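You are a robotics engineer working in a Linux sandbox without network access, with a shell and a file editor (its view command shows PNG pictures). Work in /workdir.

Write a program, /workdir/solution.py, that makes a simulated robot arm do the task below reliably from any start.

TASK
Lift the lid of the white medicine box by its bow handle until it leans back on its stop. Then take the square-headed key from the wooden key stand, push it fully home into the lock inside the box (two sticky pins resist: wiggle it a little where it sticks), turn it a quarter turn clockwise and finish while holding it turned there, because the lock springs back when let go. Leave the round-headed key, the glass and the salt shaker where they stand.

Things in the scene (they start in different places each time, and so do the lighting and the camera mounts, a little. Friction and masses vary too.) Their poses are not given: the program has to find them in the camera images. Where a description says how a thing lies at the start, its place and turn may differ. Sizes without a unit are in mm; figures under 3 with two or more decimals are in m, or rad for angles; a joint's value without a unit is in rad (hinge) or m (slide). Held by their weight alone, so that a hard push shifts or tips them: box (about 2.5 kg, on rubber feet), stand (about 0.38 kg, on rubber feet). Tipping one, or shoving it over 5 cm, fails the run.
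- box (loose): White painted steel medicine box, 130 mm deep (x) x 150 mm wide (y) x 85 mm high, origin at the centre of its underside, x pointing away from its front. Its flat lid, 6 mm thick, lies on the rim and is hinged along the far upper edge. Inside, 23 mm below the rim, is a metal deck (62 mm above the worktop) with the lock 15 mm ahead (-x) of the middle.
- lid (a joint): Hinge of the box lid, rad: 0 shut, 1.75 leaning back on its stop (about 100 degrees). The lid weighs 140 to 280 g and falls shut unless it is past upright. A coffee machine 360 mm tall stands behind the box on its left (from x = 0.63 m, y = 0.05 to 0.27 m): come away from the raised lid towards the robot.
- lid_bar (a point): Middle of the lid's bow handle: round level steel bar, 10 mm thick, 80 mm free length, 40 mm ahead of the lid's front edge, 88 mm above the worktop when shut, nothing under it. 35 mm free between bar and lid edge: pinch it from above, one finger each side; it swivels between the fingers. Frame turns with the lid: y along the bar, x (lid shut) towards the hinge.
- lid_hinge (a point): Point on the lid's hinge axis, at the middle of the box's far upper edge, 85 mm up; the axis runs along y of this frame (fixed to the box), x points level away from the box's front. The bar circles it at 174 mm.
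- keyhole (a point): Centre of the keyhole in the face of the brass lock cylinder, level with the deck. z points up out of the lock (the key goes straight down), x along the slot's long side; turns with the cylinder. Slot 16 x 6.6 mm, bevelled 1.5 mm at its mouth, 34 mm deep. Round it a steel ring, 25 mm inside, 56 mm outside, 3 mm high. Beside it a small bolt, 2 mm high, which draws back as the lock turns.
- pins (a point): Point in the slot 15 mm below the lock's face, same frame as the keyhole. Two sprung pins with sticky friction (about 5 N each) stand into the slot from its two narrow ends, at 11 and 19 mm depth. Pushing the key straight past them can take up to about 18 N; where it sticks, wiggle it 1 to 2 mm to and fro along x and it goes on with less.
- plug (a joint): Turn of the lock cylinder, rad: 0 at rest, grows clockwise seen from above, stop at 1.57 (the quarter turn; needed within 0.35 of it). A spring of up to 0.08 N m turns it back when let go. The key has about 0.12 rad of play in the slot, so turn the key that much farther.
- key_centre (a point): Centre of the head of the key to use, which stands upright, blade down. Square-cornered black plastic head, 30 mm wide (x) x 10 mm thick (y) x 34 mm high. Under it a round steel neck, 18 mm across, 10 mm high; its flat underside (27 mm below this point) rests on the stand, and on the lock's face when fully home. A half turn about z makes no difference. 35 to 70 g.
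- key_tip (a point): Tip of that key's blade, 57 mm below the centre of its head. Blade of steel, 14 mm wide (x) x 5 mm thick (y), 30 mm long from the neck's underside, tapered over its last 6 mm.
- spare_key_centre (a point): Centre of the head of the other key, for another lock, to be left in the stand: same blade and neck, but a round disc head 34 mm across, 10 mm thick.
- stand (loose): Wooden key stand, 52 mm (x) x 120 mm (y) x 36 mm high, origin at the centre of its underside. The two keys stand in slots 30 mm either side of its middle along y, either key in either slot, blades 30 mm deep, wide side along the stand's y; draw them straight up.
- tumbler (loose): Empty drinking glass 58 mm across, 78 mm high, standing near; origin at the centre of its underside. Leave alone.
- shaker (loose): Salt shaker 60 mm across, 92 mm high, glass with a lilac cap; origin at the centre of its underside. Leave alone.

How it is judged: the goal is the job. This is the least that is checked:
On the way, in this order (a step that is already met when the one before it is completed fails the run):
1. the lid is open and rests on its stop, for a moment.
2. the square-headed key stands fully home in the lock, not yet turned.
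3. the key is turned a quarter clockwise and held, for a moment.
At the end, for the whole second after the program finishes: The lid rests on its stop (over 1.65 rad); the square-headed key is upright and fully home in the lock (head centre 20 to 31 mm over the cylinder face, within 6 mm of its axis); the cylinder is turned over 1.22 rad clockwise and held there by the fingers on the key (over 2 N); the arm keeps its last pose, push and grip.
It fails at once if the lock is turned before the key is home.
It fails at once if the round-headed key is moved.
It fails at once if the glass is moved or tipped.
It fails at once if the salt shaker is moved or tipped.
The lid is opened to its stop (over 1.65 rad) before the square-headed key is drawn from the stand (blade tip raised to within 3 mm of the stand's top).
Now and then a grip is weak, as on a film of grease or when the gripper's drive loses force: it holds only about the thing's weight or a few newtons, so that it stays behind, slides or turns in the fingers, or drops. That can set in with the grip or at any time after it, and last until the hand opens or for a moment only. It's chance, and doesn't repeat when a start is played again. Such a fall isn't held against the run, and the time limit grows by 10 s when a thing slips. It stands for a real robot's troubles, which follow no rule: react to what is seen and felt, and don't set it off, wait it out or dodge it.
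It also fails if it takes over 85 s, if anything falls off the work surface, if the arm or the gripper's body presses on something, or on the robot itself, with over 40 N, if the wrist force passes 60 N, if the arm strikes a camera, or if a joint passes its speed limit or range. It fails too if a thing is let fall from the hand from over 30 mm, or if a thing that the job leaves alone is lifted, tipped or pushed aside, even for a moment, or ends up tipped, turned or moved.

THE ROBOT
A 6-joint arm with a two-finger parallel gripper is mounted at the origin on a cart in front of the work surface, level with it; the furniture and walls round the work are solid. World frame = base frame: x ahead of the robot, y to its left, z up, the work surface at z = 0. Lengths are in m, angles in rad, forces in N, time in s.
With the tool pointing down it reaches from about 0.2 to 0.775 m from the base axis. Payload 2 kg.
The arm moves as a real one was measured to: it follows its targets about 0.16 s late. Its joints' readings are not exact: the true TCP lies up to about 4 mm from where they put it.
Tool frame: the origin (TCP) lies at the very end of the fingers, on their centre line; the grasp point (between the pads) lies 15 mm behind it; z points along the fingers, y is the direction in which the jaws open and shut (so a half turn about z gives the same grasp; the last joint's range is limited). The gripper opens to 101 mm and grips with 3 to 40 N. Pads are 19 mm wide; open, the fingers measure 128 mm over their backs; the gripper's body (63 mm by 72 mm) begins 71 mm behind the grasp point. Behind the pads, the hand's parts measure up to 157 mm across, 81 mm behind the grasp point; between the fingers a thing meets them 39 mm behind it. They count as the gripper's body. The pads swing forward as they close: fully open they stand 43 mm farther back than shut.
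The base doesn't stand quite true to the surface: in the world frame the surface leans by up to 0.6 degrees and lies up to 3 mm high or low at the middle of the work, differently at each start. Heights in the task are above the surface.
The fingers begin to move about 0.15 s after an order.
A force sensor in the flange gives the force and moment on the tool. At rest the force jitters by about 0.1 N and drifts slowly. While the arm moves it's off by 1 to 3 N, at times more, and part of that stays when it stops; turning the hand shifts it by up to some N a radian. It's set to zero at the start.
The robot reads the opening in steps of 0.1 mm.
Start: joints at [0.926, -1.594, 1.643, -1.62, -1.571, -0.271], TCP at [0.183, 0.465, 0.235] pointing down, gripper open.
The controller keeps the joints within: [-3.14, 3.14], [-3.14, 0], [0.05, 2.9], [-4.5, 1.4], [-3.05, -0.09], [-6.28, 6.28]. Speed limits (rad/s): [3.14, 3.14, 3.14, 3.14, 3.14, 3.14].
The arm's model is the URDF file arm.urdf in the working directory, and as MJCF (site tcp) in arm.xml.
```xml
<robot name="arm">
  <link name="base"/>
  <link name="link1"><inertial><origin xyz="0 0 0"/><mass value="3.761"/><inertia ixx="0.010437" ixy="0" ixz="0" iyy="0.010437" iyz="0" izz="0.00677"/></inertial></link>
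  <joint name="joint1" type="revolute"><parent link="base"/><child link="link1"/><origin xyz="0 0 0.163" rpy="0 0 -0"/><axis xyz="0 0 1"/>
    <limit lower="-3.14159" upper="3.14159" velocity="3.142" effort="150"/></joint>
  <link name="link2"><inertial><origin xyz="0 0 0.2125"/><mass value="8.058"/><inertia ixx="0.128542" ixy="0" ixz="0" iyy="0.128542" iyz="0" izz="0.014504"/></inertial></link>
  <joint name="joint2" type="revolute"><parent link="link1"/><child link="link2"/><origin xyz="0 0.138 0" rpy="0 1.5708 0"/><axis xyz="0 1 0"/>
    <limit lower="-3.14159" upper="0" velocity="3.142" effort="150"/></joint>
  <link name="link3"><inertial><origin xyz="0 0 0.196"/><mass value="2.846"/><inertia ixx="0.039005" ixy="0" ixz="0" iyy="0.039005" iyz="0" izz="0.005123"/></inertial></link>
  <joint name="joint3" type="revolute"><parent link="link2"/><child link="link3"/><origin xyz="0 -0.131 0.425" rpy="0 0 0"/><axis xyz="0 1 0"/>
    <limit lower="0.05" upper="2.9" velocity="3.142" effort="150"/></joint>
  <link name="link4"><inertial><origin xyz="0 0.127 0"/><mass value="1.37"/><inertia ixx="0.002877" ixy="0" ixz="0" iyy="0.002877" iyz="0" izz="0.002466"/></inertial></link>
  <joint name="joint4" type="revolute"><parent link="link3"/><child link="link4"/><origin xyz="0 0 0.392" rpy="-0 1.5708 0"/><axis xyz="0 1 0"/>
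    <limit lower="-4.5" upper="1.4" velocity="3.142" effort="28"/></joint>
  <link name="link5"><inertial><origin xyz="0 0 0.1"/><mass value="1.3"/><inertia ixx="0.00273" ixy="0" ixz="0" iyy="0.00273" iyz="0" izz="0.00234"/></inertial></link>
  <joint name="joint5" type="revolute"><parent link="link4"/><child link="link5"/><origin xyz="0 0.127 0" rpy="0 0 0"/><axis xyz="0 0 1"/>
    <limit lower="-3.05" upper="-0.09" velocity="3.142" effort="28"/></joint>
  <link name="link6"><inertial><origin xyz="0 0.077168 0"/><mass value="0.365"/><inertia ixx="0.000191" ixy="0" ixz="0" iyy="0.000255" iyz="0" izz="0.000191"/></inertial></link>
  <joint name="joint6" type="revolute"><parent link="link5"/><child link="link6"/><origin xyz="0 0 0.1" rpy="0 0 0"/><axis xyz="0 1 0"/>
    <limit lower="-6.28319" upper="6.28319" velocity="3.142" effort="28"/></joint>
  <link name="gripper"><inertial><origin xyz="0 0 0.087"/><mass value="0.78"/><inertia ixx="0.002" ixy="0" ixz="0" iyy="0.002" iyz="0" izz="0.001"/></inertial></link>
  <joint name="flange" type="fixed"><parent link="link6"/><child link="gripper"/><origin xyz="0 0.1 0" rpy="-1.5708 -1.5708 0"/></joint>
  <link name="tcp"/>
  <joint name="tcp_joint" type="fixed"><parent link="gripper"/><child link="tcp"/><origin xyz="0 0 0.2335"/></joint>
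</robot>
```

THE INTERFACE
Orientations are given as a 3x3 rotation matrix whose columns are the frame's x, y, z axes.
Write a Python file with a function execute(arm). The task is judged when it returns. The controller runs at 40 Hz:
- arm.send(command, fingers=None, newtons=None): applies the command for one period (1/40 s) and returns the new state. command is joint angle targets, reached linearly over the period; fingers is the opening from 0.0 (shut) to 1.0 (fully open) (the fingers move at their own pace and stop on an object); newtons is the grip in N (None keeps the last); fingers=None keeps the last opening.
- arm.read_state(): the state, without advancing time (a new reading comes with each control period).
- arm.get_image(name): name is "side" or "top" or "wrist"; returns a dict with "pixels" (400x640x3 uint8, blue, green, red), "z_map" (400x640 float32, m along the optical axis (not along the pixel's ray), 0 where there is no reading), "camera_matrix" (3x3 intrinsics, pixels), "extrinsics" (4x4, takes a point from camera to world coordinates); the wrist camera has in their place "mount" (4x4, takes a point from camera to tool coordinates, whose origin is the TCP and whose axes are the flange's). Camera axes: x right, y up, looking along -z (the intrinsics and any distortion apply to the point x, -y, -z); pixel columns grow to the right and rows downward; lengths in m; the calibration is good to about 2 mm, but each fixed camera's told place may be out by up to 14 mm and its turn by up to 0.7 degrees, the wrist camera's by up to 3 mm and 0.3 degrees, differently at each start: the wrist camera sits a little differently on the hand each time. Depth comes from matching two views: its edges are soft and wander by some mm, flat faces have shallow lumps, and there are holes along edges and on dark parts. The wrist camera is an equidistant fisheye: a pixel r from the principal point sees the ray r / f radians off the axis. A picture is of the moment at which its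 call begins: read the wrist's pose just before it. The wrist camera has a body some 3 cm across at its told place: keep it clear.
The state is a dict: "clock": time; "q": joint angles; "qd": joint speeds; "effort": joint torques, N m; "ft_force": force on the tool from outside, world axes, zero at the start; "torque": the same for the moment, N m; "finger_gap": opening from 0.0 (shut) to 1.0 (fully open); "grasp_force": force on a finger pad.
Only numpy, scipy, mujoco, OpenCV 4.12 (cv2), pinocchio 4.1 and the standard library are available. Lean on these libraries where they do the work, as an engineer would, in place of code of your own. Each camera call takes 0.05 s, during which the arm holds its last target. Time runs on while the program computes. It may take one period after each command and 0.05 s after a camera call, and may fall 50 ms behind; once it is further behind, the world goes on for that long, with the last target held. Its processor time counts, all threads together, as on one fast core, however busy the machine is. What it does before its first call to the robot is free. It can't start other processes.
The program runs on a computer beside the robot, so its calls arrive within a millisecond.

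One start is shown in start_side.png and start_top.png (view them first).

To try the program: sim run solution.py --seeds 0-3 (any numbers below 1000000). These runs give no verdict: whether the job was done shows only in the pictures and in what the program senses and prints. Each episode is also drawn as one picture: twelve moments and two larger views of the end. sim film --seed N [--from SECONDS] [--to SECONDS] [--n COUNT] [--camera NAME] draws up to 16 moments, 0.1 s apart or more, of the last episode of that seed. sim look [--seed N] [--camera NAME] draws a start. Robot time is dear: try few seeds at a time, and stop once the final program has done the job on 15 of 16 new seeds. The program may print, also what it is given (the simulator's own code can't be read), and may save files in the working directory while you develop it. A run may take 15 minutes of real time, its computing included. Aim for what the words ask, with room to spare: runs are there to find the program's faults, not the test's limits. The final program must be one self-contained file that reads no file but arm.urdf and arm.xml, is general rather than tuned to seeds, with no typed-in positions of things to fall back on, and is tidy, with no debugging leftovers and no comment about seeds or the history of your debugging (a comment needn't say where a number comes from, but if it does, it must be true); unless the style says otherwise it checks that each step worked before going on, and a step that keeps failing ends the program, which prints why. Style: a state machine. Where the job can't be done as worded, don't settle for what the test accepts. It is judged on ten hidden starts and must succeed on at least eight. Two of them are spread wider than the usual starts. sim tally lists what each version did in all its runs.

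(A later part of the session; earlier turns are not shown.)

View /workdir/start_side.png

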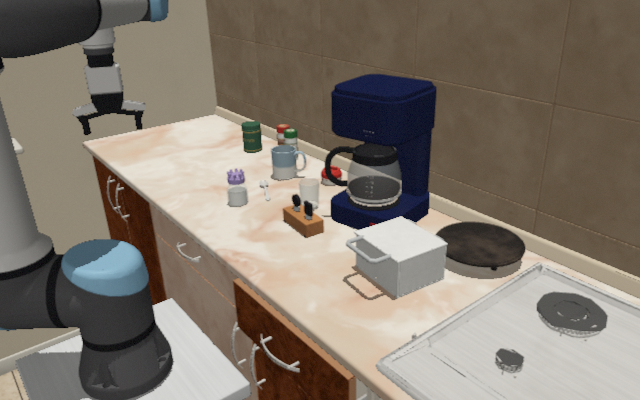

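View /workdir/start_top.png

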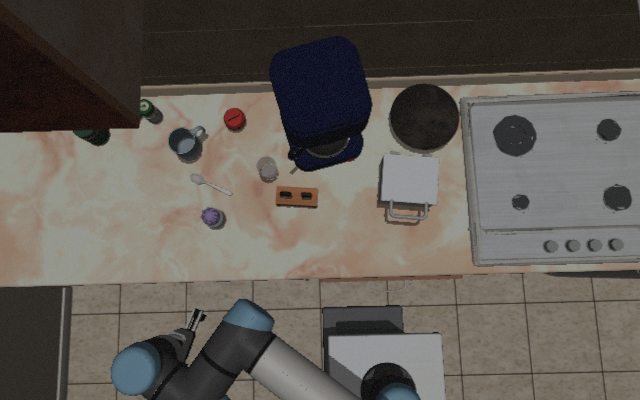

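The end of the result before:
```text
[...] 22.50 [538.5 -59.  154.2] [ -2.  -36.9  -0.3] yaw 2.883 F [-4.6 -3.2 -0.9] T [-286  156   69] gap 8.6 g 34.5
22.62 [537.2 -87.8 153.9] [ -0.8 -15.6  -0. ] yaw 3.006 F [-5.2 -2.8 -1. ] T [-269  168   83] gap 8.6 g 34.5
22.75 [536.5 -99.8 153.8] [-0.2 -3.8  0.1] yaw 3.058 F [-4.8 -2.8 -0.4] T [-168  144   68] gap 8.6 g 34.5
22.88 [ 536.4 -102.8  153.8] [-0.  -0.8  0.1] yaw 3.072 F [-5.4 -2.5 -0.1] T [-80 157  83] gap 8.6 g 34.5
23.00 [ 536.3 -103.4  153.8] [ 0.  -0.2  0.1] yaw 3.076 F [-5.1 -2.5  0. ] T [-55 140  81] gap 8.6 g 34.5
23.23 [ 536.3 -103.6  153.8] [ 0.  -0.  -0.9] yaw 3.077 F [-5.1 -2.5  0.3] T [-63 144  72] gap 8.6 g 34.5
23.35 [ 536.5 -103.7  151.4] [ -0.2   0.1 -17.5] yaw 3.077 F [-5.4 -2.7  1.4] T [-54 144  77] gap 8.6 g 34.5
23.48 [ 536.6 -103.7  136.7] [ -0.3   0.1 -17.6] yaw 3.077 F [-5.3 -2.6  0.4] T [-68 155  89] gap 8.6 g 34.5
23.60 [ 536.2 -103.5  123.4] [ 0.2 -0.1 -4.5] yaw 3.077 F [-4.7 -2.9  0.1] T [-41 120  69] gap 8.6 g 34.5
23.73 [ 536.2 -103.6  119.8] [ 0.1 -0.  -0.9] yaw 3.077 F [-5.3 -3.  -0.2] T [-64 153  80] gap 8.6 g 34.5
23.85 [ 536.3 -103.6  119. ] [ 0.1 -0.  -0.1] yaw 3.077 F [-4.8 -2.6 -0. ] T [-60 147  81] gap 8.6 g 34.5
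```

```bash
cd /workdir; python3 -c "
import pickle,glob,cv2,numpy as np
D=pickle.load(open(sorted(glob.glob('data/t2_*'))[-1],'rb'));I=[D[k]['pixels'] for k in('o','l1','l2','k1','k3','h1','h2','side','side2')]
Z=[cv2.resize(D[k]['pixels'][140:240,236:396],None,fx=4,fy=4,interpolation=0) for k in('l2','k3','h2')]
cv2.imwrite('m.png',np.vstack([np.hstack(I[i:i+3]) for i in(0,3,6)]+[np.hstack(Z)]))"
```

View /workdir/m.png

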